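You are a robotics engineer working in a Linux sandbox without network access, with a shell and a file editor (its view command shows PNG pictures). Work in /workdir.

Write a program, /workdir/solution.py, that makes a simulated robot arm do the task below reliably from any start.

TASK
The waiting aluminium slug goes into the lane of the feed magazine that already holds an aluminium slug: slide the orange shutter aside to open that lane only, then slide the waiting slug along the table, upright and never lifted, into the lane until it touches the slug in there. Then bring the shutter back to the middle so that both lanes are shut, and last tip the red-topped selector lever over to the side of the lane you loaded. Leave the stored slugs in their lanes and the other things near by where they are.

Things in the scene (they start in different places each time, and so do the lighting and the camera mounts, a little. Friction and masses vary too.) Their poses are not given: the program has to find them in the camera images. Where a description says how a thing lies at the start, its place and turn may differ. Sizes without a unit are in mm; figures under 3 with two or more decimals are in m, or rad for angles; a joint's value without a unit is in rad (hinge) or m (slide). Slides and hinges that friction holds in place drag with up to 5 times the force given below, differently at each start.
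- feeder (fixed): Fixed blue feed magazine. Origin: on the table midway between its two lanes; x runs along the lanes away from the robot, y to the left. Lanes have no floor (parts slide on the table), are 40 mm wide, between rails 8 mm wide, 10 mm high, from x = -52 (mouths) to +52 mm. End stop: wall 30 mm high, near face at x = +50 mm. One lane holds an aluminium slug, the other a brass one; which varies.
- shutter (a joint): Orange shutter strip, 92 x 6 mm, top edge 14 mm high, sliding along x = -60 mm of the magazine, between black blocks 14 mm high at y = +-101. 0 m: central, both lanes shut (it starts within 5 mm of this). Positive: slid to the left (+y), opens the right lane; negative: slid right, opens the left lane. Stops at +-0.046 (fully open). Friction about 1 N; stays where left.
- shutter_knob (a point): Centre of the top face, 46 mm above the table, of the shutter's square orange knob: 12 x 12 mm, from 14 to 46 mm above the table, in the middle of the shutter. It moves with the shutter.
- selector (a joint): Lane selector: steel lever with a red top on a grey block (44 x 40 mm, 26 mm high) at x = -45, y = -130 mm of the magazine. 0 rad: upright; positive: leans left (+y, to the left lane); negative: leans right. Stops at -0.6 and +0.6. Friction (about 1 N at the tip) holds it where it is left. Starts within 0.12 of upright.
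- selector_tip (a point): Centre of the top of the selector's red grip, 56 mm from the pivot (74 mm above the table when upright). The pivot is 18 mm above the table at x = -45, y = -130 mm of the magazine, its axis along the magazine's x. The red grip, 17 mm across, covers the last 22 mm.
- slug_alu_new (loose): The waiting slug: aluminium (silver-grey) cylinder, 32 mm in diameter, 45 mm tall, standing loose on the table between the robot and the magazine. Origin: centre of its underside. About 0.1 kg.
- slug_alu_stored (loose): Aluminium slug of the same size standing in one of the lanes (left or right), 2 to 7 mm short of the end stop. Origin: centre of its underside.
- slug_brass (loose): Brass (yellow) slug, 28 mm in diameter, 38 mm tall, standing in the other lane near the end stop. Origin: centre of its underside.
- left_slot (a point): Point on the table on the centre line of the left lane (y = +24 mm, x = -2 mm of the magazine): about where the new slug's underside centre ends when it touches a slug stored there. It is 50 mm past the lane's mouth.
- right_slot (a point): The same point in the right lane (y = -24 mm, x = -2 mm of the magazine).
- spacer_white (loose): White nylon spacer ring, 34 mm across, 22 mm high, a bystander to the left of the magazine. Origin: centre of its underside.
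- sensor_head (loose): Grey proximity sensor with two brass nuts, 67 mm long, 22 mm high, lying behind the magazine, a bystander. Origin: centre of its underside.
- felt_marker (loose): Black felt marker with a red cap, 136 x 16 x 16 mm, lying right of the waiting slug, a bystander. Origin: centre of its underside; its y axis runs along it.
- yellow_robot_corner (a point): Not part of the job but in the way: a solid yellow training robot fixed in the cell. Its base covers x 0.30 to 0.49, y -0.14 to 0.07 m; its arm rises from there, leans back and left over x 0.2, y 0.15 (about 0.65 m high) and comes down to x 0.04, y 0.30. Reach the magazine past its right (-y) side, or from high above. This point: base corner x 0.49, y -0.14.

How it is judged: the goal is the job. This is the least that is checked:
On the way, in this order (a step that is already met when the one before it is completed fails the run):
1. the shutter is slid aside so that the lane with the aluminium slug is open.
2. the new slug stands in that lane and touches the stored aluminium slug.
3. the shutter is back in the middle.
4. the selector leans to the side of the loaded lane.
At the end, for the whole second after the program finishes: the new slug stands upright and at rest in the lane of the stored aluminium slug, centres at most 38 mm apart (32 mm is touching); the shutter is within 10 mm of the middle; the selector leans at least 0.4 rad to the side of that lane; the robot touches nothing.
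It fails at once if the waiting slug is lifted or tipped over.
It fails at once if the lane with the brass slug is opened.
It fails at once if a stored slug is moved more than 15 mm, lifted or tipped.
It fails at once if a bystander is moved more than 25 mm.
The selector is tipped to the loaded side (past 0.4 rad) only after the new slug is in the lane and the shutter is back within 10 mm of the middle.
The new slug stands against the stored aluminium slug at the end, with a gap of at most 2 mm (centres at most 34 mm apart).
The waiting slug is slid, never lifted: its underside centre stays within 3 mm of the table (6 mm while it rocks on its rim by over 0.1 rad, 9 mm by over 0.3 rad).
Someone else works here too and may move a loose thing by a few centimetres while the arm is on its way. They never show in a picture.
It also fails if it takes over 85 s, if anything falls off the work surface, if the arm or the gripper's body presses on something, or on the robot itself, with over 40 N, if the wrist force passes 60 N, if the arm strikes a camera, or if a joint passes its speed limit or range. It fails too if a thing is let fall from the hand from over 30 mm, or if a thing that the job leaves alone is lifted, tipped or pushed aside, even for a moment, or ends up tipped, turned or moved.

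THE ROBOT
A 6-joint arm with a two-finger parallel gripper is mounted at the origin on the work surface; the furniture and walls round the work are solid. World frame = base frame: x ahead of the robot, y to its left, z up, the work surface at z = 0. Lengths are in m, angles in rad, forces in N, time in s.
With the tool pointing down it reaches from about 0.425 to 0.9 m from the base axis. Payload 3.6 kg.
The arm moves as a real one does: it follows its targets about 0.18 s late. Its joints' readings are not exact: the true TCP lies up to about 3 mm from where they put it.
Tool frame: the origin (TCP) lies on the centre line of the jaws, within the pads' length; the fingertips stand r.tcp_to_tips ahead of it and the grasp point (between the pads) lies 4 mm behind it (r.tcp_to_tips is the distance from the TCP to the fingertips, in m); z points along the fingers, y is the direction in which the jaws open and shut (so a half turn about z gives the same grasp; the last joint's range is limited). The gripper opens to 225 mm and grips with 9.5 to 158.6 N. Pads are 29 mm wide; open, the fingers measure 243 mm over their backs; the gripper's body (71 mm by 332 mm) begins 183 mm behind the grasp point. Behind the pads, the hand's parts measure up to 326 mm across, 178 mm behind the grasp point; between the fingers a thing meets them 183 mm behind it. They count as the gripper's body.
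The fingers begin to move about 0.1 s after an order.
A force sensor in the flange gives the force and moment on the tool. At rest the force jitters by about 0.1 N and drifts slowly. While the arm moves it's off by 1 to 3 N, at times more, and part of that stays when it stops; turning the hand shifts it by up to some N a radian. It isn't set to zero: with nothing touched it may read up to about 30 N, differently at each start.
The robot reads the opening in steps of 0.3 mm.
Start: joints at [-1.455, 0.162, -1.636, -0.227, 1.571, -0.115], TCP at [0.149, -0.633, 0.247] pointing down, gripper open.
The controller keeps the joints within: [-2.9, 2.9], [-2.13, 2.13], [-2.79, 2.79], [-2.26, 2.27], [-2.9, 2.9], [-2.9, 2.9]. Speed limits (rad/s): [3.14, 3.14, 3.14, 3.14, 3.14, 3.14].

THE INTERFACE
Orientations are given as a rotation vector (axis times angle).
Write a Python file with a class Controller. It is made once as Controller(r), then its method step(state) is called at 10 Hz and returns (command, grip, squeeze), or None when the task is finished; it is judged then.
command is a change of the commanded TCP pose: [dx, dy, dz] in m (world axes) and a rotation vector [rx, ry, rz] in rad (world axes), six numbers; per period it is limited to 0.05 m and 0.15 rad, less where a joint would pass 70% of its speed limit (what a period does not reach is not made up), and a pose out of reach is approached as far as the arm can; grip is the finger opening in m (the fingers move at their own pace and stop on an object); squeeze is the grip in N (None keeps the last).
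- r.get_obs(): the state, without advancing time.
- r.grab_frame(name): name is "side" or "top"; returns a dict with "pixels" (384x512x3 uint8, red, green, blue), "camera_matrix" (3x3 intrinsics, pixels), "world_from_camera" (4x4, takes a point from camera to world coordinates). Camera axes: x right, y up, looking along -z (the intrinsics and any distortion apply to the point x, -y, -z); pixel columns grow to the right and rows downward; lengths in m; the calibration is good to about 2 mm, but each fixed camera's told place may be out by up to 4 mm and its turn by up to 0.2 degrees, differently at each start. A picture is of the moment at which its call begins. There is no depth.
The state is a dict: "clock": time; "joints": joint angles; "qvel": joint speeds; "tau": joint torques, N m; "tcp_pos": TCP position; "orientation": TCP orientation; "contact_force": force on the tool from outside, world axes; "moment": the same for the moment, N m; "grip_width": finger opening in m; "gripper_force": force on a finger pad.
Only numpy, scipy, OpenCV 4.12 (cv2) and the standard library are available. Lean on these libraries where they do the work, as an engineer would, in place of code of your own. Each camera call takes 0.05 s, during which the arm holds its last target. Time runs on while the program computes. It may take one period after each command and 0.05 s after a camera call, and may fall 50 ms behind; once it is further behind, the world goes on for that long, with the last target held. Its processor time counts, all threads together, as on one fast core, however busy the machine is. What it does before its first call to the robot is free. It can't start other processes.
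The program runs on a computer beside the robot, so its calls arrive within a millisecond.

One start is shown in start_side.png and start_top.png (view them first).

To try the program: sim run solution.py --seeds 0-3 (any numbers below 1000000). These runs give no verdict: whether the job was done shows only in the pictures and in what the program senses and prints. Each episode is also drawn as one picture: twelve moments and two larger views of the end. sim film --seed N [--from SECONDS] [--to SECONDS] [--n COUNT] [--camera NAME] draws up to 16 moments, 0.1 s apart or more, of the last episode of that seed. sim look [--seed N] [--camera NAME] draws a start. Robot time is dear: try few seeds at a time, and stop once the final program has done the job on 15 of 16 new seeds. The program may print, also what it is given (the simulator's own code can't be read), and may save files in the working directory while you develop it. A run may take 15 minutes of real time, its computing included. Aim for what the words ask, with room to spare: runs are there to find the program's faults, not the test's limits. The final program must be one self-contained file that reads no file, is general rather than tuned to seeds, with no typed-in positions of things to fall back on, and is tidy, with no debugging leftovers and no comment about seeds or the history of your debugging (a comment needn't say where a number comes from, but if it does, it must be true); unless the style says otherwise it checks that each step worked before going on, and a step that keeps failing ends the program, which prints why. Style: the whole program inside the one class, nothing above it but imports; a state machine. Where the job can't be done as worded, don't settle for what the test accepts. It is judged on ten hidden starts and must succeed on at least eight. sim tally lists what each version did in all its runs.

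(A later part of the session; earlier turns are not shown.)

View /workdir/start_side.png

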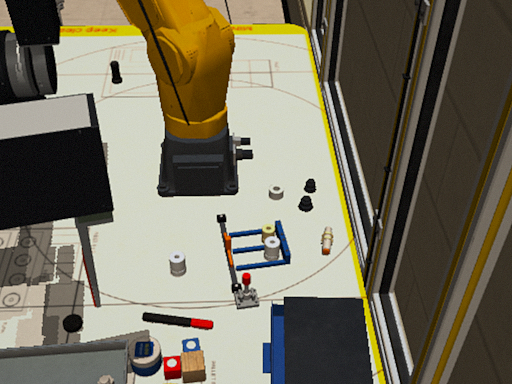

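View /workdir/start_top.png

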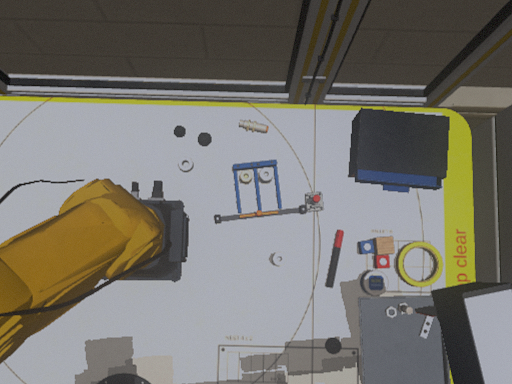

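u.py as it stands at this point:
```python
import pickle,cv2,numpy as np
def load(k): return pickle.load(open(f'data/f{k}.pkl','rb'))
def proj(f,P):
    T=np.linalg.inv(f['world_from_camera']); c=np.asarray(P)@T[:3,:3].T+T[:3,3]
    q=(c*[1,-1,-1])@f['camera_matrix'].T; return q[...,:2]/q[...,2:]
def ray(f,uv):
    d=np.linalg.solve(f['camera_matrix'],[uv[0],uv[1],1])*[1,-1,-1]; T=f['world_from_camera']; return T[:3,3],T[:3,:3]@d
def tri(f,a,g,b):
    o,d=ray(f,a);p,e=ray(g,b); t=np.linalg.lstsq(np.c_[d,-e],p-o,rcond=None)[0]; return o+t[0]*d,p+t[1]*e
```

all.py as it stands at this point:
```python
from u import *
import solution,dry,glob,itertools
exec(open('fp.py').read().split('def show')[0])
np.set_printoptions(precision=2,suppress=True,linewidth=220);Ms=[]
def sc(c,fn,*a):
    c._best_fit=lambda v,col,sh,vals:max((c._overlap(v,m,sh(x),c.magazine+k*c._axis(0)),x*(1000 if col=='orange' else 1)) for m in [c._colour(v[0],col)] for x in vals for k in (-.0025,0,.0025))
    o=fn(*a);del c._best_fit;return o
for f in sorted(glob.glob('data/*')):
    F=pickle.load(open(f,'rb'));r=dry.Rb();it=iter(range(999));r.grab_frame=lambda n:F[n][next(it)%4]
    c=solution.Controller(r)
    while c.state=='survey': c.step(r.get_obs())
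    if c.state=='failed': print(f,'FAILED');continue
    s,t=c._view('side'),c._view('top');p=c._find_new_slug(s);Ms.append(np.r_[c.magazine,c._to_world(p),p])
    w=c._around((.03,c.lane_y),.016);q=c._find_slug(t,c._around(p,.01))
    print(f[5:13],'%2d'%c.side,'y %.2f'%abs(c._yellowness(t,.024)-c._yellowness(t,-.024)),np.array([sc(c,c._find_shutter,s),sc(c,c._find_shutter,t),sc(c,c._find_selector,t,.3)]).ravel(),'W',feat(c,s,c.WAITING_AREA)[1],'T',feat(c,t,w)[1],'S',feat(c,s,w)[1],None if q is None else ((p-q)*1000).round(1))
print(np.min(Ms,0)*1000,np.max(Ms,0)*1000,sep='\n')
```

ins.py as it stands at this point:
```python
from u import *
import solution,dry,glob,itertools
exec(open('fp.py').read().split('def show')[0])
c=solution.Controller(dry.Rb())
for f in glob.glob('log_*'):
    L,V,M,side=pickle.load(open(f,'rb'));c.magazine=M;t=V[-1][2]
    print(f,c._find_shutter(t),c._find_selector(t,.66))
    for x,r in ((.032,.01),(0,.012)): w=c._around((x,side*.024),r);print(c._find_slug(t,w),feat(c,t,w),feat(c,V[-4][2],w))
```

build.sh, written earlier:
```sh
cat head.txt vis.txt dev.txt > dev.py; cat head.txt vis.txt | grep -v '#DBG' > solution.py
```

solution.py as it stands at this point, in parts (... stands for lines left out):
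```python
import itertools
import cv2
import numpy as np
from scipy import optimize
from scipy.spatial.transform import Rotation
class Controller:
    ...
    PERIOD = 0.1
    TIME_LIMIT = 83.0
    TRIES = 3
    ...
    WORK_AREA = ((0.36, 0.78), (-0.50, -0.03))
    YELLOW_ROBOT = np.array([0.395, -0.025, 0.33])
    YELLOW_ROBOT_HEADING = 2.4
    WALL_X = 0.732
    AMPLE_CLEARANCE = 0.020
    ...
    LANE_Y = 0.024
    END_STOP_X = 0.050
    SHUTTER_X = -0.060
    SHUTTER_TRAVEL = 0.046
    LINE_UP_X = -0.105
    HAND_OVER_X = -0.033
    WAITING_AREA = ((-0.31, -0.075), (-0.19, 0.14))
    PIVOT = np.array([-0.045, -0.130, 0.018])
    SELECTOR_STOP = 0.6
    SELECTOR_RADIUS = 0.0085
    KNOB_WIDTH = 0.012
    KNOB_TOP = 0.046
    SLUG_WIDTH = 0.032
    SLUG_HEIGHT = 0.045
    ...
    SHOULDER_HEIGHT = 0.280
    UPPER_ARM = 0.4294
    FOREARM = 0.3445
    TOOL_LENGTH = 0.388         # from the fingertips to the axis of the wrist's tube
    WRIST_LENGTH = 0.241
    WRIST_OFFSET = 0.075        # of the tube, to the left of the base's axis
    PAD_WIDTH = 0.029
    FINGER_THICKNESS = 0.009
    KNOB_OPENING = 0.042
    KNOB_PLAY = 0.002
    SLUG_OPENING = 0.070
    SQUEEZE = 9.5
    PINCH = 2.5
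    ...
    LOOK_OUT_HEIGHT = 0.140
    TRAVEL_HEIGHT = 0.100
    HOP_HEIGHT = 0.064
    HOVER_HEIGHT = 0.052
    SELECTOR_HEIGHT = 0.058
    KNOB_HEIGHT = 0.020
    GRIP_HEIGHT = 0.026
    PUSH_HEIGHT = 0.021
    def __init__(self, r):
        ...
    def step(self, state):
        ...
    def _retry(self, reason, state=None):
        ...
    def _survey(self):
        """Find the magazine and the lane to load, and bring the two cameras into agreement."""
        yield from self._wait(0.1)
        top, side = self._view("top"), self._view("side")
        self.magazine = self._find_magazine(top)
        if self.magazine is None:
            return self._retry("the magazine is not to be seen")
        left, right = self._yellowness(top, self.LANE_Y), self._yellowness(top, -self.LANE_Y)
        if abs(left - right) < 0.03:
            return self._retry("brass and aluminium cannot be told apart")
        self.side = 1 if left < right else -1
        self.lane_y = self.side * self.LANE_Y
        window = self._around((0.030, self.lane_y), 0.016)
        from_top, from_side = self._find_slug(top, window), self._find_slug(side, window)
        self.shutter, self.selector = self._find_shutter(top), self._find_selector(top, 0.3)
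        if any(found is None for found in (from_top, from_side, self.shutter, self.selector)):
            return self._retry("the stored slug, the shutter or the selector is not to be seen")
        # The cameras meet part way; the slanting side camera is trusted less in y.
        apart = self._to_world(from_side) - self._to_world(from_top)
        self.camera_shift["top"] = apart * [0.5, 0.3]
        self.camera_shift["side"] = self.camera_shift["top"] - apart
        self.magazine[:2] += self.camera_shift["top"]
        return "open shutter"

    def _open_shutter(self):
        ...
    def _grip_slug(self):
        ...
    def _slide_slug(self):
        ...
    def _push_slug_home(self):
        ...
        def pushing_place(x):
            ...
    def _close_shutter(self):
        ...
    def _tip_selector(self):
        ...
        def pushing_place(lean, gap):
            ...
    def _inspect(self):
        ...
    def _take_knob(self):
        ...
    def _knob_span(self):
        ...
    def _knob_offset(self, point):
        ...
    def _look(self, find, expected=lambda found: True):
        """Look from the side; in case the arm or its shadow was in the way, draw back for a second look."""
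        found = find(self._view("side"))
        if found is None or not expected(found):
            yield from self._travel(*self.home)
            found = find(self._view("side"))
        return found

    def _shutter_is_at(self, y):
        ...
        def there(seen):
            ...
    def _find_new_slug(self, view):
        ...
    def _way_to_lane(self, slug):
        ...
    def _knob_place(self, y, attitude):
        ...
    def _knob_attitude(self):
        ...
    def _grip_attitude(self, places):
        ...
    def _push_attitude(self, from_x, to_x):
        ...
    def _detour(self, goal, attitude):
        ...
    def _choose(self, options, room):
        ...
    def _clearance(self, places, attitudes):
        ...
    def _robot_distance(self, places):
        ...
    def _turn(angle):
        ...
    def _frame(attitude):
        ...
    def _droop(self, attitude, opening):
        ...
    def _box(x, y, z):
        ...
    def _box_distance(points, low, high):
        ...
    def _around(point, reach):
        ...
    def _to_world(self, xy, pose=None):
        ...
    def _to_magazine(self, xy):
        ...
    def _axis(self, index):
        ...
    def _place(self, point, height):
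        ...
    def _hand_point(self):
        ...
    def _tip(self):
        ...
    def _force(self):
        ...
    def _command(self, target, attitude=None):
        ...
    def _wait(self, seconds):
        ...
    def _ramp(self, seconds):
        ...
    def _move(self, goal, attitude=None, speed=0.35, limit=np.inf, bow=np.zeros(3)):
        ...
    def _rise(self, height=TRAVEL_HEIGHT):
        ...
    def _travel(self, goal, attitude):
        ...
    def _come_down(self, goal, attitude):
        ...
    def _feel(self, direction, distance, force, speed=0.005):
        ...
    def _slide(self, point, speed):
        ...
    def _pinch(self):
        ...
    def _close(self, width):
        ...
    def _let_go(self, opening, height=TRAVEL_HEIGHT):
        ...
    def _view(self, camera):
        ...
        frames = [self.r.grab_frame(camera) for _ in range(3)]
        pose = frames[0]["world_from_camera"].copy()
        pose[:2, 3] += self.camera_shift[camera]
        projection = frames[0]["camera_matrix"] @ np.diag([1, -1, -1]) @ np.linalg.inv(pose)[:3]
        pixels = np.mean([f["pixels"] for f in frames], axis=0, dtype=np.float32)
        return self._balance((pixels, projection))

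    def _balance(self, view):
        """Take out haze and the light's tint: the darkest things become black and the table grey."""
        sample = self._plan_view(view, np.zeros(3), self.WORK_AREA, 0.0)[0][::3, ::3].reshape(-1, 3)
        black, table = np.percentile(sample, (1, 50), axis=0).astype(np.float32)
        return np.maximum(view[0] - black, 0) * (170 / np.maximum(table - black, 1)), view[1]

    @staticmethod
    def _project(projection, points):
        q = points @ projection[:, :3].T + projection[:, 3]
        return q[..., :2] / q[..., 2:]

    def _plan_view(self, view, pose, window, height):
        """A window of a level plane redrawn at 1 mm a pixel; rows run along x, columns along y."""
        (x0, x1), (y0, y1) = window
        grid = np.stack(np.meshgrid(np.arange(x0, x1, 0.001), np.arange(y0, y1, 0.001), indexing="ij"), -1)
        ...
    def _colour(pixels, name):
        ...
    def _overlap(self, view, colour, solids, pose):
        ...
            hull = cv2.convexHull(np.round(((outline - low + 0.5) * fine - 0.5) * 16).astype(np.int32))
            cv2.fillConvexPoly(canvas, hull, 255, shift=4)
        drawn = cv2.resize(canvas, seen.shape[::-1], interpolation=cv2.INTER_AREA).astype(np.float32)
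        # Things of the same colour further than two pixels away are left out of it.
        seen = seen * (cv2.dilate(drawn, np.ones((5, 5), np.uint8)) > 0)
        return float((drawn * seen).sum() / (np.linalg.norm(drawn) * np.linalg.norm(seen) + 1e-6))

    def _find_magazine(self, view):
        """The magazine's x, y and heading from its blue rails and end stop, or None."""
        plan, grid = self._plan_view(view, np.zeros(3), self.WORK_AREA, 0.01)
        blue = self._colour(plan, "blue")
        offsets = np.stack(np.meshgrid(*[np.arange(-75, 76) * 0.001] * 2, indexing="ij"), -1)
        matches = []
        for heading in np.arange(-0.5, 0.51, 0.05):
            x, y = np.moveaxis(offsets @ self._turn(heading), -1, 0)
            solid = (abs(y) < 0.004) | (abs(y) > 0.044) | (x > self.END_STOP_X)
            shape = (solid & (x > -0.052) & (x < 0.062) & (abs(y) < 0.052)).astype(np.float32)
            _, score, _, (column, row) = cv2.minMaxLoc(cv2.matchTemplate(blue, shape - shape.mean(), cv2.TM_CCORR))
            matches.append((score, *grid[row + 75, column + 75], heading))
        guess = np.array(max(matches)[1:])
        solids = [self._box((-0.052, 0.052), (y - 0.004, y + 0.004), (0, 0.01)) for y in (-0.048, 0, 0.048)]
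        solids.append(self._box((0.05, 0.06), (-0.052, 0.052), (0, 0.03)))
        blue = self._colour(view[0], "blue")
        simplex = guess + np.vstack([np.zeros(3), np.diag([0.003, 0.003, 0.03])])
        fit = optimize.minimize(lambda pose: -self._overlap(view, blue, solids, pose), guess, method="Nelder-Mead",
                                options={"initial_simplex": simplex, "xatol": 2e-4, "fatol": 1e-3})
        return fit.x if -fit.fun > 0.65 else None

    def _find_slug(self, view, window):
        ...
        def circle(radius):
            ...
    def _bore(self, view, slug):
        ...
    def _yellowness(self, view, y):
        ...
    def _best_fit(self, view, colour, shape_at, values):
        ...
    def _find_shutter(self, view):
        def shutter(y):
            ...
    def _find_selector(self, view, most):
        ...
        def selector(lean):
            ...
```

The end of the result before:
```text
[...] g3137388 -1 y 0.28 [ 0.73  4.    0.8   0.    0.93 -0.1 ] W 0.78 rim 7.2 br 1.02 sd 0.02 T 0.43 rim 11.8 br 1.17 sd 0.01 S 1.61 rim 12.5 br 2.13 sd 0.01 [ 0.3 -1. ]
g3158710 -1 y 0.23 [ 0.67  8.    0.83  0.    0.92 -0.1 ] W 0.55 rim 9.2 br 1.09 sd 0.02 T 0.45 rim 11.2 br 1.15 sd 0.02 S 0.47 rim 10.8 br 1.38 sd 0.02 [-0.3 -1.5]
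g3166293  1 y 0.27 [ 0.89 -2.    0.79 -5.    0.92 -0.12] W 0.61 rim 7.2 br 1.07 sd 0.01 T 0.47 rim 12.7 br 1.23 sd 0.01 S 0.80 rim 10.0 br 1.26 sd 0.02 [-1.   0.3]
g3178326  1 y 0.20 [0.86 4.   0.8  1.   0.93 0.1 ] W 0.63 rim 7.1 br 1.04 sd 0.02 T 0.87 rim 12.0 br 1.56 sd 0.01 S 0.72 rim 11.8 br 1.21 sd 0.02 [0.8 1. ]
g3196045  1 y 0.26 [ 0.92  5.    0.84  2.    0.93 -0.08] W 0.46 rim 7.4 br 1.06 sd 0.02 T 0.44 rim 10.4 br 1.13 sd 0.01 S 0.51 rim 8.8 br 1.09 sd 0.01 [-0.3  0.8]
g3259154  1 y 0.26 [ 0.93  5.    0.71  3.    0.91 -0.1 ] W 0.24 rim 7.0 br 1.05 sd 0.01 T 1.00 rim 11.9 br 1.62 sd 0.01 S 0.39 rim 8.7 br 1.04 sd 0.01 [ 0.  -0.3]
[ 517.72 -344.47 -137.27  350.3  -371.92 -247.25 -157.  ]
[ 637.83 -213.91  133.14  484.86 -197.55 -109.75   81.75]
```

```bash
cd /workdir && cat > v2.py <<'E'
from u import *
import solution,sol_old,dry
rows=[]
for n in ['f10','f11','g2918290','g3048803','g3259154']:
    F=pickle.load(open(f'data/{n}.pkl','rb'));r=dry.Rb();it=iter(range(999));r.grab_frame=lambda n:F[n][next(it)%4]
    row=[]
    c=solution.Controller(r);M=c._find_magazine(c._view('top'))
    for cam in('side','top'):
      for m in (sol_old,solution):
        c=m.Controller(r);v=c._view(cam);u=c._project(v[1],np.r_[c._to_world((-.06,-.03),M),.02]).astype(int)
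        p=v[0][u[1]-45:u[1]+45,u[0]-35:u[0]+35]
        row+=[np.clip(p,0,255),np.dstack([c._colour(p,k) for k in('red','orange','blue')])*255]
    rows.append(np.hstack(row))
cv2.imwrite('v2.png',cv2.resize(np.vstack(rows)[...,::-1].astype('uint8'),None,fx=3,fy=3,interpolation=0))
E
python3 v2.py
```

View /workdir/v2.png

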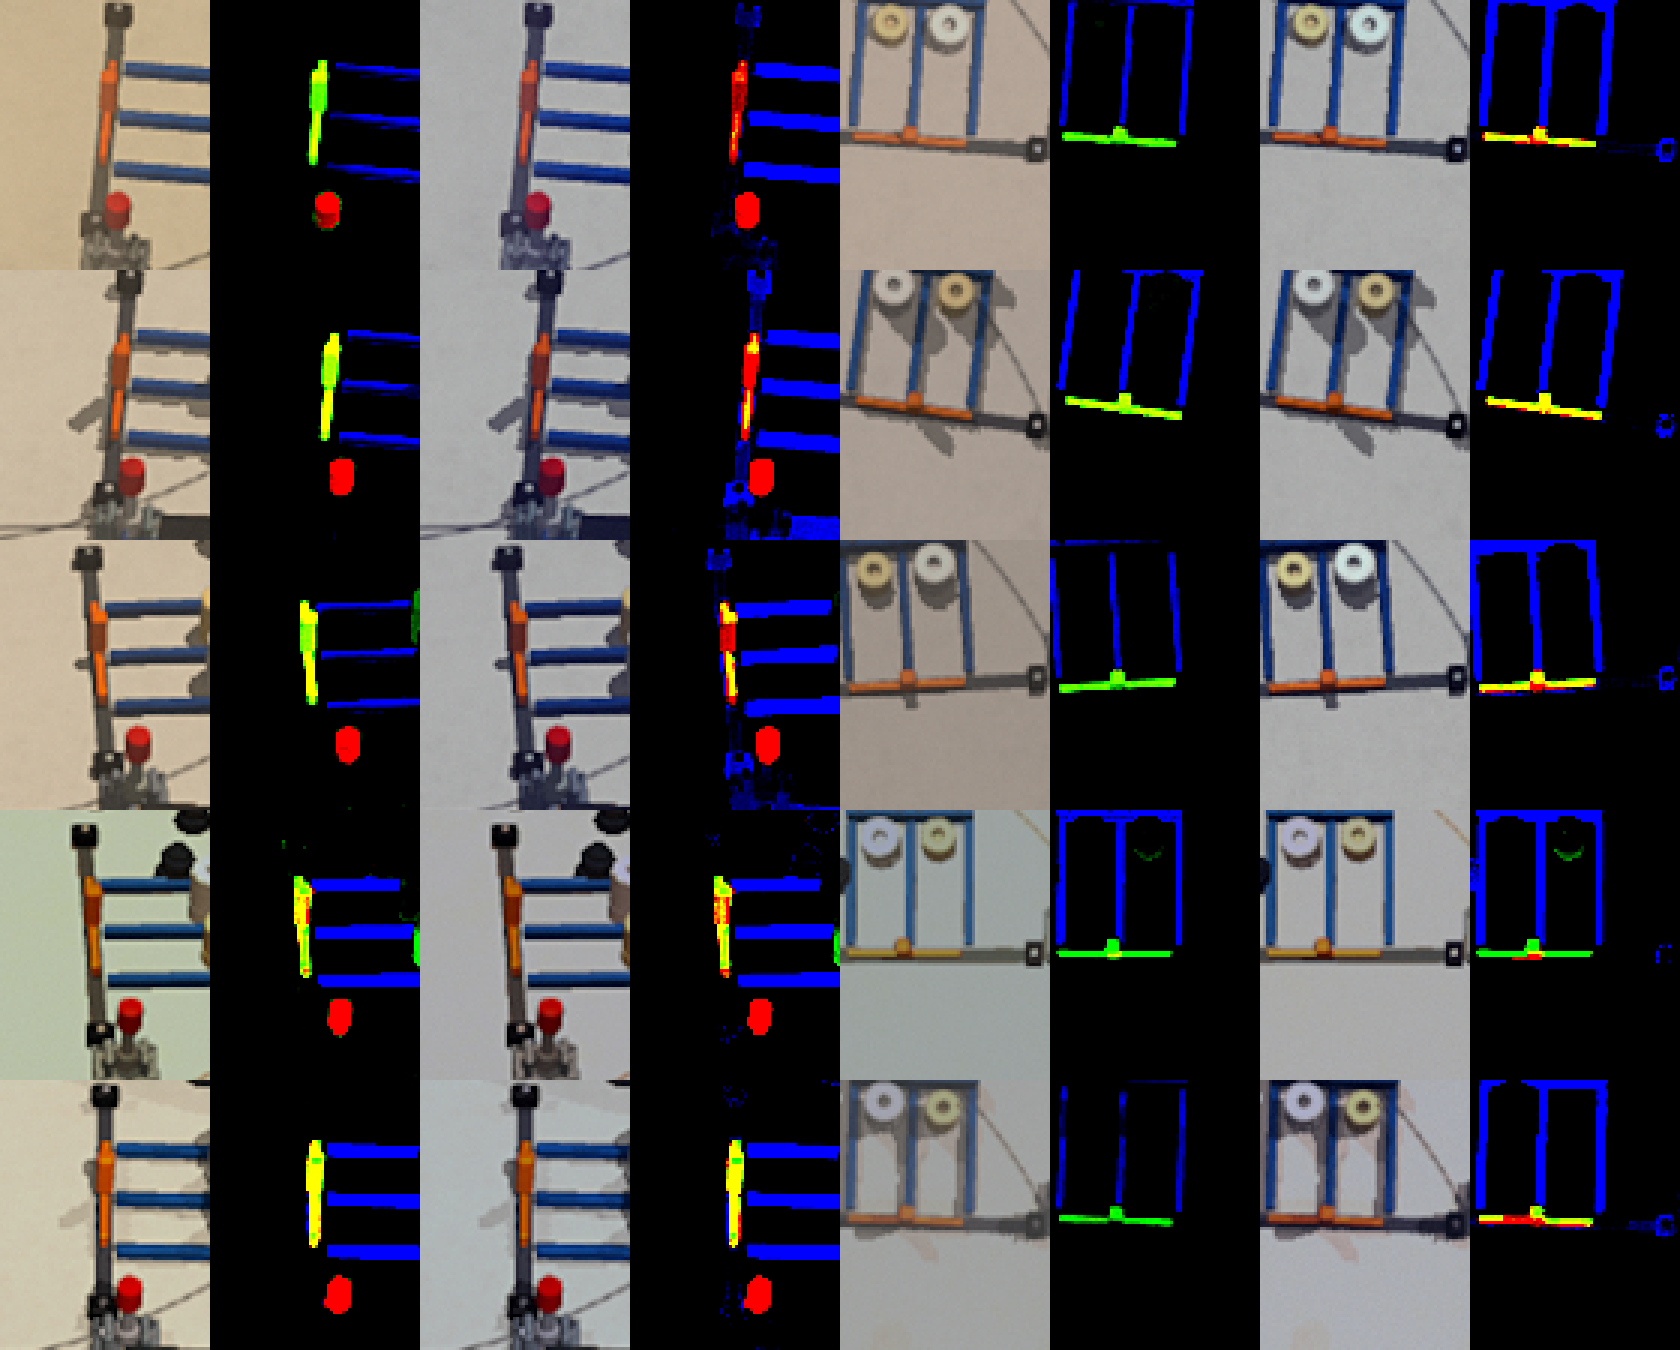

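```bash
cd /workdir && cat > hue.py <<'E'
from u import *
import solution,sol_old,dry,glob
np.set_printoptions(precision=2,suppress=True,linewidth=220)
def sc(c,fn,*a):
    c._best_fit=lambda v,col,sh,vals:max((c._overlap(v,m,sh(x),c.magazine+k*c._axis(0)),x*(1000 if col=='orange' else 1)) for m in [c._colour(v[0],col)] for x in vals[34:-34] for k in (-.0025,0,.0025))
    o=fn(*a);del c._best_fit;return o
def mk(least,lo):
    def col(pixels,name):
        r, g, b = np.moveaxis(pixels, -1, 0)
        return np.clip(((r-b) / (r + g + b + 30) - least) / 0.14, 0, 1)*np.interp((g - b) / (np.abs(r - b) + 1), (lo, lo+.07), (0, 1))
    return col
R=[];H=[]
for f in sorted(glob.glob('data/*')):
    F=pickle.load(open(f,'rb'));r=dry.Rb();it=iter(range(999));r.grab_frame=lambda n:F[n][next(it)%4]
    c=solution.Controller(r)
    while c.state=='survey': c.step(r.get_obs())
    o=sol_old.Controller(r);o.magazine=c.magazine;o.camera_shift=c.camera_shift
    row=[[*sc(o,o._find_shutter,o._view('side')),*sc(o,o._find_shutter,o._view('top'))]]
    s,t=c._view('side'),c._view('top')
    u=c._project(s[1],np.r_[c._to_world(c.PIVOT[:2]),.064]).astype(int);p=s[0][u[1]-5:u[1]+5,u[0]-4:u[0]+4].reshape(-1,3);p=p[p[:,0]>2*p[:,1]]
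    H.append(np.percentile((p[:,1]-p[:,2])/(p[:,0]-p[:,2]),(50,95)))
    for a in ((.14,.03),(.14,.08),(.09,.08),(.2,.08),(.2,.03)):
        c._colour=mk(*a);row.append([*sc(c,c._find_shutter,s),*sc(c,c._find_shutter,t)])
    R.append(row)
R=np.array(R);print('red hue',np.min(H,0),np.max(H,0))
for k in range(R.shape[1]):
    d=R[:,k,1]-R[:,k,3];print(k,'side',np.sort(R[:,k,0])[:4],'top',np.sort(R[:,k,2])[:4],'diff',d.mean().round(1),d.std().round(1),np.sort(d)[[0,1,-3,-2,-1]],'side val',np.sort(R[:,k,1])[[0,-3,-2,-1]],'top val',np.sort(R[:,k,3])[[0,-2,-1]])
E
python3 hue.py
```

```text
red hue [-0.39 -0.17] [-0.01  0.07]
0 side [0.83 0.85 0.86 0.87] top [0.76 0.79 0.82 0.82] diff 1.6 1.0 [-1.  0.  3.  3.  4.] side val [-3.  7.  7.  9.] top val [-5.  5.  5.]
1 side [0.69 0.69 0.7  0.72] top [0.82 0.82 0.85 0.85] diff 2.2 1.6 [-1.  0.  5.  7.  7.] side val [-4.  7.  7.  8.] top val [-5.  5.  5.]
2 side [0.64 0.65 0.66 0.68] top [0.81 0.83 0.83 0.84] diff 2.3 1.7 [0. 0. 7. 7. 7.] side val [-4.  7.  8.  9.] top val [-5.  5.  5.]
3 side [0.64 0.66 0.66 0.69] top [0.84 0.85 0.85 0.85] diff 2.3 1.7 [0. 0. 7. 7. 7.] side val [-4.  7.  9.  9.] top val [-5.  5.  5.]
4 side [0.64 0.64 0.66 0.68] top [0.77 0.8  0.81 0.81] diff 2.4 1.8 [0. 0. 7. 7. 8.] side val [-4.  7.  7.  9.] top val [-5.  5.  5.]
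5 side [0.69 0.69 0.69 0.69] top [0.77 0.81 0.81 0.82] diff 2.1 1.5 [0. 0. 5. 6. 7.] side val [-4.  7.  7.  7.] top val [-5.  5.  5.]
```

```bash
cd /workdir && cp vis_old.txt vis.txt && python3 - <<'E'
s=open('vis.txt').read()
s=s.replace('''    def _find_magazine(self, view):
        """The magazine's x, y and heading from its blue rails and end stop, or None."""
''','''    def _balance(self, view):
        """Take out haze and the light's tint: the darkest things become black and the table grey."""
        sample = self._plan_view(view, np.zeros(3), self.WORK_AREA, 0.0)[0][::3, ::3].reshape(-1, 3)
        black, table = np.percentile(sample, (1, 50), axis=0).astype(np.float32)
        return np.maximum(view[0] - black, 0) * (170 / np.maximum(table - black, 1)), view[1]

    def _find_magazine(self, view):
        """The magazine's x, y and heading from its blue rails and end stop, or None."""
        view = self._balance(view)
''',1)
open('vis.txt','w').write(s)
s=open('head.txt').read()
s=s.replace('''        left, right = self._yellowness(top, self.LANE_Y), self._yellowness(top, -self.LANE_Y)
        if abs(left - right) < 0.03:
''','''        # Glare can turn the brass white for one camera, so both are asked.
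        left, right = (self._yellowness(top, y) + self._yellowness(side, y) for y in (self.LANE_Y, -self.LANE_Y))
        if abs(left - right) < 0.05:
''')
s=s.replace('''draw back for a second look."""
        found = find(self._view("side"))
        if found is None or not expected(found):
            yield from self._travel(*self.home)
            found = find(self._view("side"))
        return found
''','''draw back and use both cameras."""
        found = find(self._view("side"))
        if found is None or not expected(found):
            yield from self._travel(*self.home)
            found = find(self._view("side"))
        return find(self._view("top")) if found is None else found
''')
open('head.txt','w').write(s)
E
sh build.sh; cat > cmp.py <<'E'
from u import *
import solution,sol_old,dry,glob
np.set_printoptions(precision=2,suppress=True,linewidth=220)
D=[]
for f in sorted(glob.glob('data/*')):
    F=pickle.load(open(f,'rb'));r=dry.Rb();it=iter(range(999));r.grab_frame=lambda n:F[n][next(it)%4]
    c=solution.Controller(r);o=sol_old.Controller(r);t,s=c._view('top'),c._view('side')
    a,b=c._find_magazine(t),o._find_magazine(t);c.magazine=a
    solids = [c._box((-0.052, 0.052), (y - 0.004, y + 0.004), (0, 0.01)) for y in (-0.048, 0, 0.048)]+[c._box((0.05, 0.06), (-0.052, 0.052), (0, 0.03))]
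    sc=c._overlap(t,c._colour(c._balance(t)[0],'blue'),solids,a)
    y=[c._yellowness(v,.024)-c._yellowness(v,-.024) for v in(t,s)];c.lane_y=-np.sign(sum(y))*.024
    q=c._find_slug(t,c._around((.03,c.lane_y),.016));qo=None
    if b is not None: o.magazine=b;qo=o._find_slug(t,c._around((.03,c.lane_y),.016));D.append(np.r_[a-b,q[0],q[1]-c.lane_y,qo[0],qo[1]-c.lane_y]*1000)
    p1,p2=c._find_new_slug(s),c._find_new_slug(t)
    print(f[5:13],round(sc,2),None if b is None else (a-b)*1000,np.array(y),None if p2 is None else (p1-p2)*1000)
print(np.mean(D,0),np.std(D,0),np.min(D,0),np.max(D,0),sep='\n')
E
python3 cmp.py
```

```text
f0.pkl 0.95 [-0.32 -0.06 -5.63] [0.19 0.26] [ 4.75 -9.5 ]
f1.pkl 0.94 [ 0.39 -0.03  1.25] [0.19 0.28] [-4.5   0.25]
f10.pkl 0.96 [ 0.29 -0.14  3.49] [0.18 0.24] [-2.75  3.  ]
f11.pkl 0.93 [-0.21 -0.12 -1.3 ] [-0.19 -0.24] [6.   3.25]
f12.pkl 0.91 [ 0.2   0.01 -1.33] [0.17 0.27] [-1.75 -4.25]
f13.pkl 0.96 [ 0.04 -0.23 -1.17] [0.2  0.26] [-4.75  1.  ]
f2.pkl 0.94 [ 0.16 -0.13  3.68] [0.19 0.29] [-2.    2.75]
f3.pkl 0.94 [-0.02 -0.3  -1.38] [0.19 0.29] [ 1.25 -1.75]
f4.pkl 0.92 [0.05 0.04 0.68] [0.17 0.32] [ 3.5  -2.75]
f5.pkl 0.93 [-0.19  0.13  1.12] [-0.19 -0.3 ] [-2.   0.5]
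f6.pkl 0.9 [0.45 0.08 2.87] [-0.09 -0.3 ] [3.25 3.75]
f7.pkl 0.94 [ 0.17 -0.05 -0.39] [0.17 0.27] [-3.5 -1.5]
f8.pkl 0.93 [0.28 0.1  2.66] [-0.14 -0.09] [-8.5   0.75]
f9.pkl 0.91 [ 0.    0.13 -2.27] [-0.22 -0.29] [ 1.75 -6.25]
g2839583 0.93 [-0.   -0.13  3.2 ] [0.22 0.07] [ -3.5  -10.75]
g2843660 0.97 [ 0.36 -0.27  1.05] [-0.18 -0.27] [10.25 -0.5 ]
g2856245 0.93 [ 0.51 -0.1  -4.19] [0.17 0.28] [ 3.75 -9.5 ]
g2863868 0.95 [ 0.13 -0.13  2.73] [-0.19 -0.25] [ 1.75 -0.25]
g2864022 0.94 [-0.2  -0.87 17.46] [-0.19 -0.28] [ 1.75 -3.  ]
g2865187 0.95 [-0.84 -0.14  0.94] [-0.17 -0.26] [ 1.75 -6.5 ]
g2865745 0.96 [-0.03 -0.02  0.68] [-0.18 -0.25] [ 0.  -4.5]
g2869236 0.91 [ 0.22 -0.11 -3.77] [-0.22 -0.27] [ 1. -4.]
g2878215 0.96 [1.66 0.24 5.56] [-0.18 -0.28] [4. 0.]
g2886653 0.94 [-0.1   0.28  2.32] [-0.19 -0.29] [-4.25  3.75]
g2891215 0.93 [-0.43  0.23  1.51] [-0.14 -0.31] [ 2.75 -5.25]
g2898913 0.91 [ 0.16 -0.2  -5.74] [0.23 0.3 ] [ 4.   -1.75]
g2899236 0.97 [-0.13 -0.01 -0.39] [0.23 0.25] [2. 1.]
g2915143 0.95 [-0.31 -0.4  12.46] [0.16 0.26] [ 2.   -3.75]
g2918290 0.94 [-0.08 -0.22  3.94] [0.18 0.25] [-2.5  3. ]
g2918779 0.94 None [0.19 0.28] [1.5  2.25]
g2927145 0.92 [-0.47 -0.02 -0.39] [0.13 0.1 ] [ -0.5 -13. ]
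g2939612 0.94 [ 0.08 -0.1   0.26] [0.23 0.29] [ 1.25 -4.5 ]
g2942034 0.95 [-0.44  0.01 -0.61] [0.19 0.27] [4.25 7.75]
g2942974 0.93 [0.   0.03 4.47] [-0.23 -0.29] [2.5 2.5]
g2949405 0.94 [ 0.09 -0.08 -6.96] [0.22 0.27] [ 8.   -5.25]
g2964154 0.95 [ 0.14 -0.02 -5.67] [0.16 0.28] [-1.   -4.25]
g2989668 0.94 [-0.13 -0.05 -7.14] [-0.24 -0.31] [-1.   -0.75]
g2990151 0.92 [ 0.14 -0.04  6.71] [0.23 0.07] [  0.25 -14.25]
g2992098 0.93 [-0.04 -0.12  1.39] [-0.03 -0.24] [ 6.25 -4.  ]
g3041869 0.92 [-0.14 -0.1  -5.14] [0.15 0.29] [-7.25  2.25]
g3048803 0.9 [ 0.22 -0.12  1.69] [-0.19 -0.3 ] [-5.25  1.5 ]
g3060747 0.94 [-0.    0.06  1.7 ] [-0.2  -0.28] [ 0.  -3.5]
g3061359 0.95 [-0.58  0.13  1.58] [-0.18 -0.04] [-6.75 -6.  ]
g3075028 0.9 [-0.24  0.09 -0.96] [-0.15 -0.29] [-6.   -2.75]
g3077596 0.95 [0.21 0.65 2.22] [0.22 0.25] [-7.  -4.5]
g3078732 0.95 [0.23 0.06 0.  ] [0.19 0.28] [-0.5  0. ]
g3100525 0.94 [-0.05 -0.03 -3.87] [0.23 0.31] [-2.25 -2.  ]
g3135340 0.91 [-0.01 -0.23 -5.33] [-0.22 -0.25] [7.  4.5]
g3137388 0.94 [-0.11 -0.2  10.65] [0.21 0.3 ] [-3.5  -4.75]
g3158710 0.96 [0.52 0.26 4.37] [0.16 0.2 ] [-3. -6.]
g3166293 0.94 [ 0.81 -0.6  -0.76] [-0.22 -0.28] [-2.25  6.25]
g3178326 0.92 [-0.2   0.02 -6.05] [-0.15 -0.29] [-3. -5.]
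g3196045 0.92 [-0.27 -0.75 17.83] [-0.23 -0.28] [-5.75  2.75]
g3259154 0.95 [ -0.39  -0.25 -14.02] [-0.19 -0.3 ] [-0.5   0.25]
[ 0.03 -0.07  0.68 28.04 -0.24 28.08 -0.31]
[0.37 0.24 5.55 1.54 0.93 1.65 0.94]
[ -0.84  -0.87 -14.02  25.75  -2.25  25.75  -2.25]
[ 1.66  0.65 17.83 31.25  1.5  31.25  1.25]
```

```bash
cd /workdir && python3 all.py | grep -c -v FAILED; python3 all.py | grep -E "FAILED|None"; python3 ins.py | grep log_; awk 'length>120' solution.py; python3 - <<'E'
import re
s=open('solution.py').read()
for n in set(re.findall(r'^    ([A-Z_]+) =',s,re.M))|set(re.findall(r'def (_\w+)',s)):
    if len(re.findall(r'\b'+n+r'\b',s))<2: print('unused',n)
E
rm -f log_*; time sim run solution.py --seeds 400-403
```

```text
56
log_5951.pkl -0.001999999999999953 0.5800000000000011
log_5686.pkl -0.0009999999999999523 0.6000000000000011
unused __init__
seed 400: ran (59.07 s, 0.27 s of it while the program computed)
  peaks (forces smoothed over 0.04 s; joint_speed as a share of its limit): {'wrist_N': 14.76, 'joint_speed': 0.38}
  printed:
    Done: left lane loaded, slugs' centres 32.1 mm apart, shutter at -1 mm, selector at 0.56 rad.
seed 401: ran (69.82 s, 0.27 s of it while the program computed)
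  peaks (forces smoothed over 0.04 s; joint_speed as a share of its limit): {'wrist_N': 13.57, 'joint_speed': 0.33}; upsets: ['slug_alu_new was moved 19 mm at 1.9 s']
  printed:
    Done: left lane loaded, slugs' centres 32.0 mm apart, shutter at -1 mm, selector at 0.58 rad.
seed 402: ran (63.26 s, 0.26 s of it while the program computed)
  peaks (forces smoothed over 0.04 s; joint_speed as a share of its limit): {'wrist_N': 19.8, 'joint_speed': 0.4}; upsets: ['slug_alu_new was moved 20 mm at 1.7 s']
  printed:
    Done: right lane loaded, slugs' centres 32.1 mm apart, shutter at 0 mm, selector at -0.56 rad.
seed 403: ran (65.22 s, 0.27 s of it while the program computed)
  peaks (forces smoothed over 0.04 s; joint_speed as a share of its limit): {'wrist_N': 17.4, 'joint_speed': 0.4}; upsets: ['slug_alu_new was moved 28 mm at 1.7 s']
  printed:
    Done: left lane loaded, slugs' centres 31.9 mm apart, shutter at -1 mm, selector at 0.60 rad.
seed 400 drawn, picture: /workdir/pics/film_101_400.png
seed 401 drawn, picture: /workdir/pics/film_101_401.png
seed 402 drawn, picture: /workdir/pics/film_101_402.png
seed 403 drawn, picture: /workdir/pics/film_101_403.png
4 run

real	1m7.051s
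user	0m0.026s
sys	0m0.004s
```

```bash
cd /workdir && sim run solution.py --seeds 404-409
```

View /workdir/pics/film_101_401.png

```text
seed 404: ran (61.87 s, 0.27 s of it while the program computed)
  peaks (forces smoothed over 0.04 s; joint_speed as a share of its limit): {'wrist_N': 13.89, 'joint_speed': 0.4}; upsets: ['slug_alu_new was moved 27 mm at 1.9 s']
  printed:
    Done: left lane loaded, slugs' centres 31.9 mm apart, shutter at -1 mm, selector at 0.62 rad.
seed 405: ran (63.68 s, 0.23 s of it while the program computed)
  peaks (forces smoothed over 0.04 s; joint_speed as a share of its limit): {'wrist_N': 12.63, 'joint_speed': 0.41}
  printed:
    Done: left lane loaded, slugs' centres 31.9 mm apart, shutter at -1 mm, selector at 0.58 rad.
seed 406: ran (61.94 s, 0.24 s of it while the program computed)
  peaks (forces smoothed over 0.04 s; joint_speed as a share of its limit): {'wrist_N': 13.72, 'joint_speed': 0.42}
  printed:
    Done: left lane loaded, slugs' centres 32.0 mm apart, shutter at 0 mm, selector at 0.58 rad.
seed 407: ran (62.21 s, 0.26 s of it while the program computed)
  peaks (forces smoothed over 0.04 s; joint_speed as a share of its limit): {'wrist_N': 16.66, 'joint_speed': 0.38}
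  printed:
    Done: left lane loaded, slugs' centres 32.2 mm apart, shutter at -2 mm, selector at 0.56 rad.
seed 408: ran (62.34 s, 0.24 s of it while the program computed)
  peaks (forces smoothed over 0.04 s; joint_speed as a share of its limit): {'wrist_N': 16.09, 'joint_speed': 0.36}; upsets: ['slug_alu_new was moved 26 mm at 1.5 s']
  printed:
    Done: right lane loaded, slugs' centres 32.7 mm apart, shutter at 0 mm, selector at -0.56 rad.
seed 409: ran (64.16 s, 0.21 s of it while the program computed)
  peaks (forces smoothed over 0.04 s; joint_speed as a share of its limit): {'wrist_N': 15.65, 'joint_speed': 0.38}
  printed:
    Done: right lane loaded, slugs' centres 32.5 mm apart, shutter at 0 mm, selector at -0.56 rad.
seed 404 drawn, picture: /workdir/pics/film_107_404.png
seed 405 drawn, picture: /workdir/pics/film_107_405.png
seed 406 drawn, picture: /workdir/pics/film_107_406.png
seed 407 drawn, picture: /workdir/pics/film_107_407.png
seed 408 drawn, picture: /workdir/pics/film_107_408.png
seed 409 drawn, picture: /workdir/pics/film_107_409.png
6 run
```

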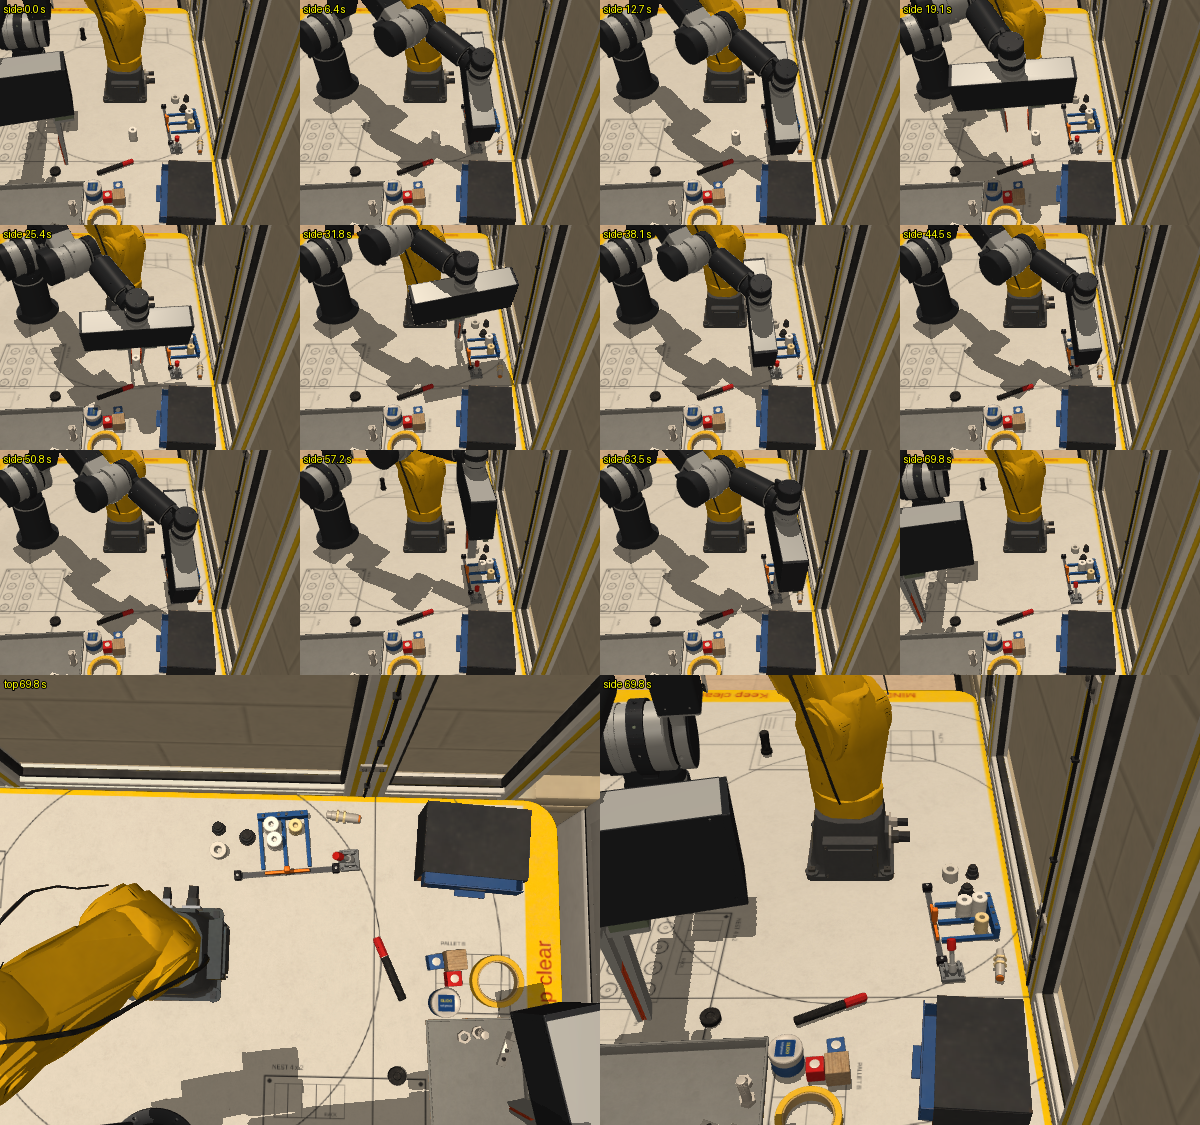

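```bash
cd /workdir && sim run solution.py --seeds 410-415; sim tally | tail -30; python3 - <<'E'
import cv2,glob,numpy as np
T=[]
for s in range(400,416):
    im=cv2.imread(sorted(glob.glob(f'pics/film_*_{s}.png'))[-1])[775:1015,190:430].copy()
    im=cv2.resize(im,None,fx=1.6,fy=1.6,interpolation=cv2.INTER_CUBIC);cv2.putText(im,str(s),(5,370),0,.8,(0,0,255),2);T.append(im)
cv2.imwrite('ends.png',np.vstack([np.hstack(T[i:i+4]) for i in range(0,16,4)]))
E
```

View /workdir/ends.png

```text
seed 410: ran (61.36 s, 0.26 s of it while the program computed)
  peaks (forces smoothed over 0.04 s; joint_speed as a share of its limit): {'wrist_N': 17.0, 'joint_speed': 0.37}
  printed:
    Done: left lane loaded, slugs' centres 31.7 mm apart, shutter at -2 mm, selector at 0.56 rad.
seed 411: ran (63.29 s, 0.29 s of it while the program computed)
  peaks (forces smoothed over 0.04 s; joint_speed as a share of its limit): {'wrist_N': 14.86, 'joint_speed': 0.4}; upsets: ['slug_alu_new was moved 29 mm at 2.0 s']
  printed:
    Done: right lane loaded, slugs' centres 32.0 mm apart, shutter at -1 mm, selector at -0.56 rad.
seed 412: ran (60.97 s, 0.27 s of it while the program computed)
  peaks (forces smoothed over 0.04 s; joint_speed as a share of its limit): {'wrist_N': 14.6, 'joint_speed': 0.36}
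  printed:
    Done: right lane loaded, slugs' centres 32.1 mm apart, shutter at -1 mm, selector at -0.58 rad.
seed 413: ran (62.48 s, 0.28 s of it while the program computed)
  peaks (forces smoothed over 0.04 s; joint_speed as a share of its limit): {'wrist_N': 14.52, 'joint_speed': 0.4}; upsets: ['slug_alu_new was moved 29 mm at 1.8 s']
  printed:
    Done: right lane loaded, slugs' centres 32.4 mm apart, shutter at 2 mm, selector at -0.58 rad.
seed 414: ran (60.44 s, 0.24 s of it while the program computed)
  peaks (forces smoothed over 0.04 s; joint_speed as a share of its limit): {'wrist_N': 14.55, 'joint_speed': 0.37}
  printed:
    Done: left lane loaded, slugs' centres 32.1 mm apart, shutter at 0 mm, selector at 0.58 rad.
seed 415: ran (64.58 s, 0.23 s of it while the program computed)
  peaks (forces smoothed over 0.04 s; joint_speed as a share of its limit): {'wrist_N': 15.6, 'joint_speed': 0.34}
  printed:
    Done: right lane loaded, slugs' centres 31.8 mm apart, shutter at -1 mm, selector at -0.56 rad.
seed 410 drawn, picture: /workdir/pics/film_113_410.png
seed 411 drawn, picture: /workdir/pics/film_113_411.png
seed 412 drawn, picture: /workdir/pics/film_113_412.png
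seed 413 drawn, picture: /workdir/pics/film_113_413.png
seed 414 drawn, picture: /workdir/pics/film_113_414.png
seed 415 drawn, picture: /workdir/pics/film_113_415.png
6 run
versions 1-7: 22 runs
version 8, dev.py: 3 runs, on seeds 6,9,12; peak wrist force 20 N, highest fall 0 mm, largest shift of a thing to be left alone 3 mm
version 9, exp.py: 1 runs, on seeds 12; peak wrist force 4 N, highest fall 0 mm, largest shift of a thing to be left alone 0 mm
version 10, dev.py: 3 runs, on seeds 0,6,12; peak wrist force 21 N, highest fall 0 mm, largest shift of a thing to be left alone 2 mm
version 11, dev.py: 3 runs, on seeds 1,11-12; peak wrist force 36 N, highest fall 0 mm, largest shift of a thing to be left alone 6 mm
version 12, dev.py: 4 runs, on seeds 4,7,11-12; peak wrist force 15 N, highest fall 0 mm, largest shift of a thing to be left alone 6 mm
version 13, exp.py: 2 runs, on seeds 2,5; peak wrist force 18 N, highest fall 0 mm, largest shift of a thing to be left alone 7 mm
version 14, solution.py: 8 runs, on seeds 100-107; peak wrist force 20 N, highest fall 0 mm, largest shift of a thing to be left alone 6 mm
version 15, dev.py: 1 runs, on seeds 102; peak wrist force 14 N, highest fall 0 mm, largest shift of a thing to be left alone 2 mm
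version 16, solution.py: 8 runs, on seeds 200-207; peak wrist force 19 N, highest fall 0 mm, largest shift of a thing to be left alone 7 mm
version 17, dev.py: 2 runs, on seeds 201,204; peak wrist force 19 N, highest fall 0 mm, largest shift of a thing to be left alone 7 mm
version 18, probe.py: 40 runs, on seeds 300-339; peak wrist force 0 N, highest fall 0 mm, largest shift of a thing to be left alone 0 mm
version 19, solution.py as it stands: 16 runs, on seeds 400-415; peak wrist force 20 N, highest fall 0 mm, largest shift of a thing to be left alone 7 mm
```

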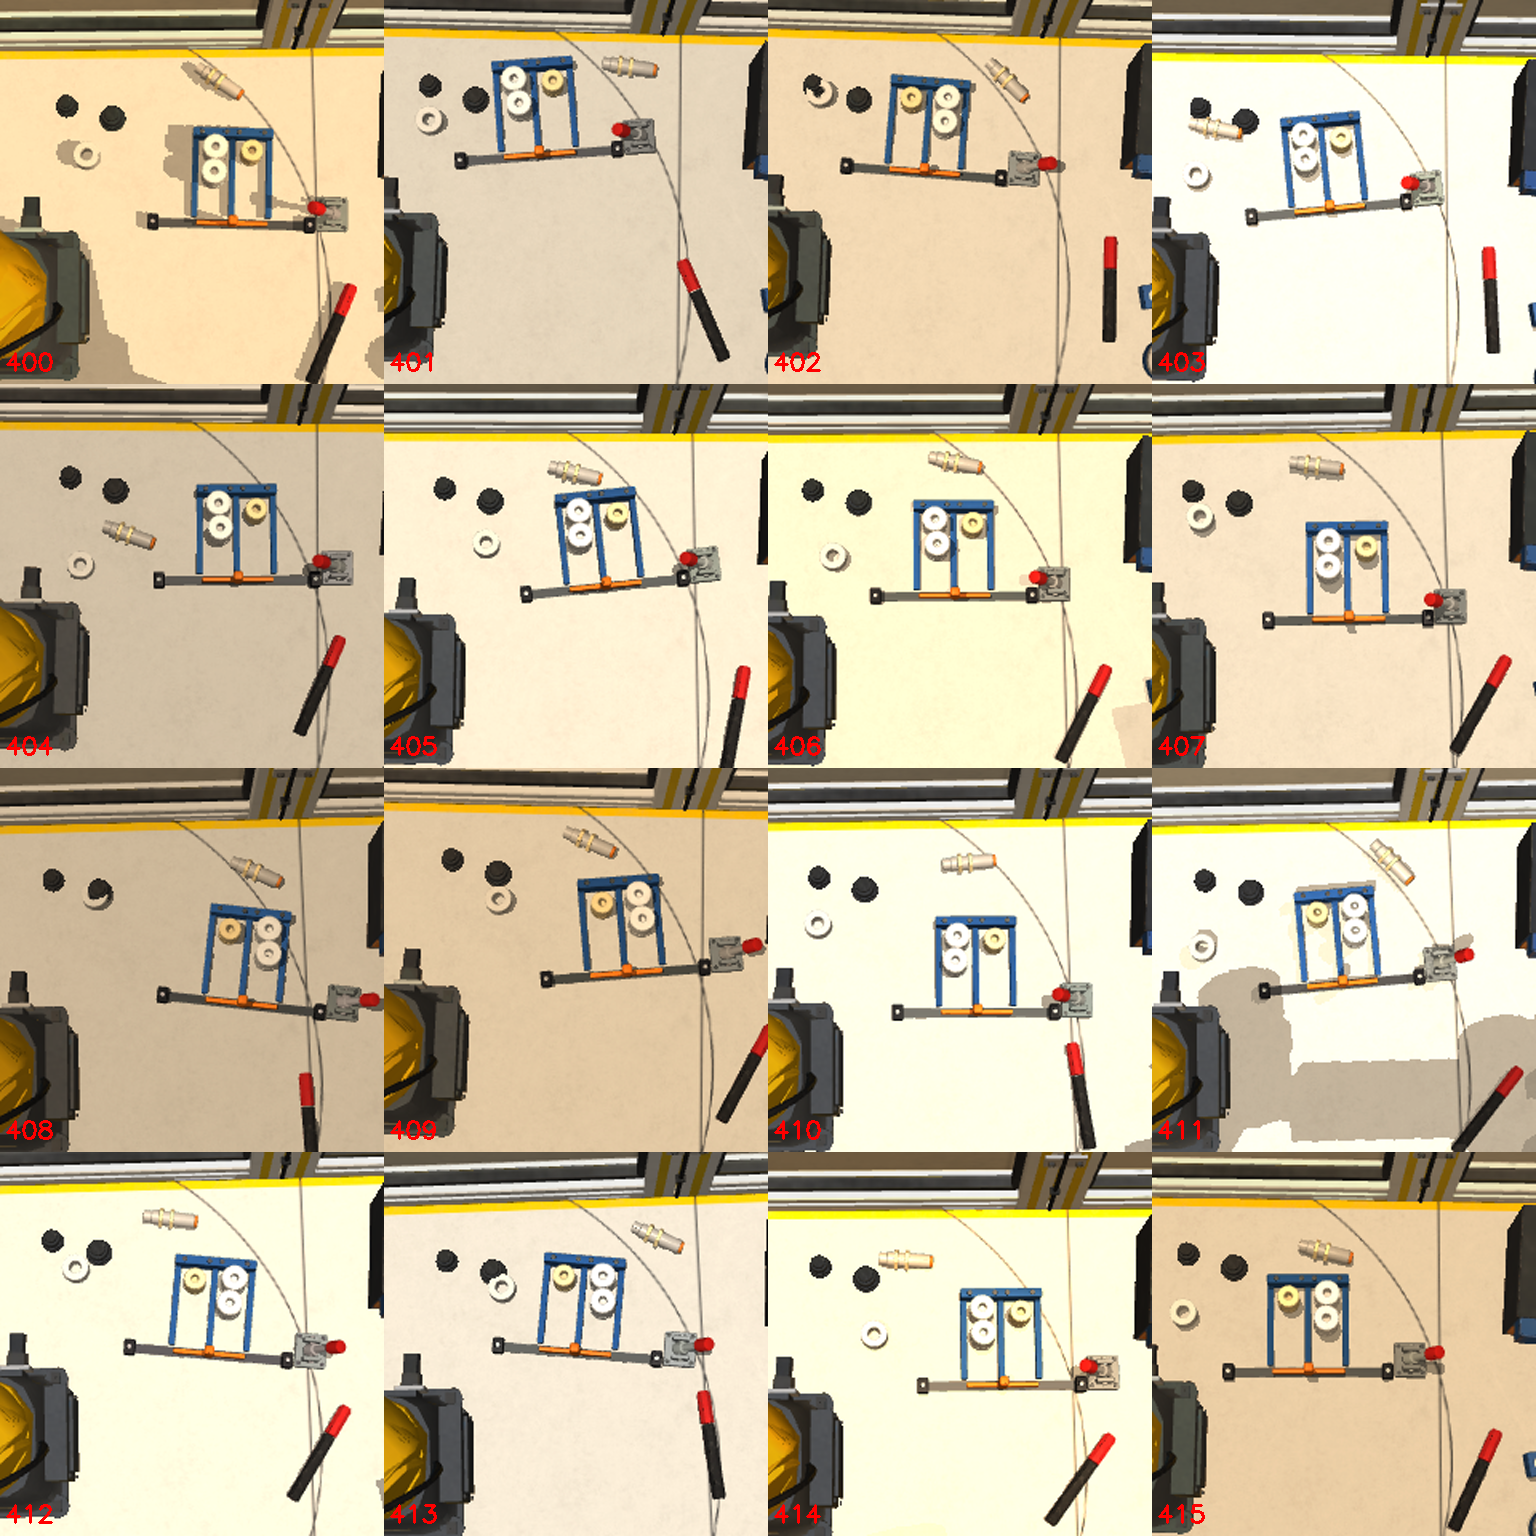

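```bash
cd /workdir && grep -nE "print\(|DBG|seed|open\(|pickle" solution.py; grep -nE "^[^ ]" solution.py; wc -l solution.py
```

```text
116:            print(f"Stopped in state '{self.state}': out of time.")
131:            print(f"Stopped in state '{self.state}': {reason}.")
133:        print(f"Trying again after state '{self.state}': {reason}.")
304:        print(f"Done: {'left' if self.side > 0 else 'right'} lane loaded, slugs' centres {apart * 1000:.1f} mm apart, "
1:import itertools
3:import cv2
4:import numpy as np
5:from scipy import optimize
6:from scipy.spatial.transform import Rotation
9:class Controller:
783 solution.py
```

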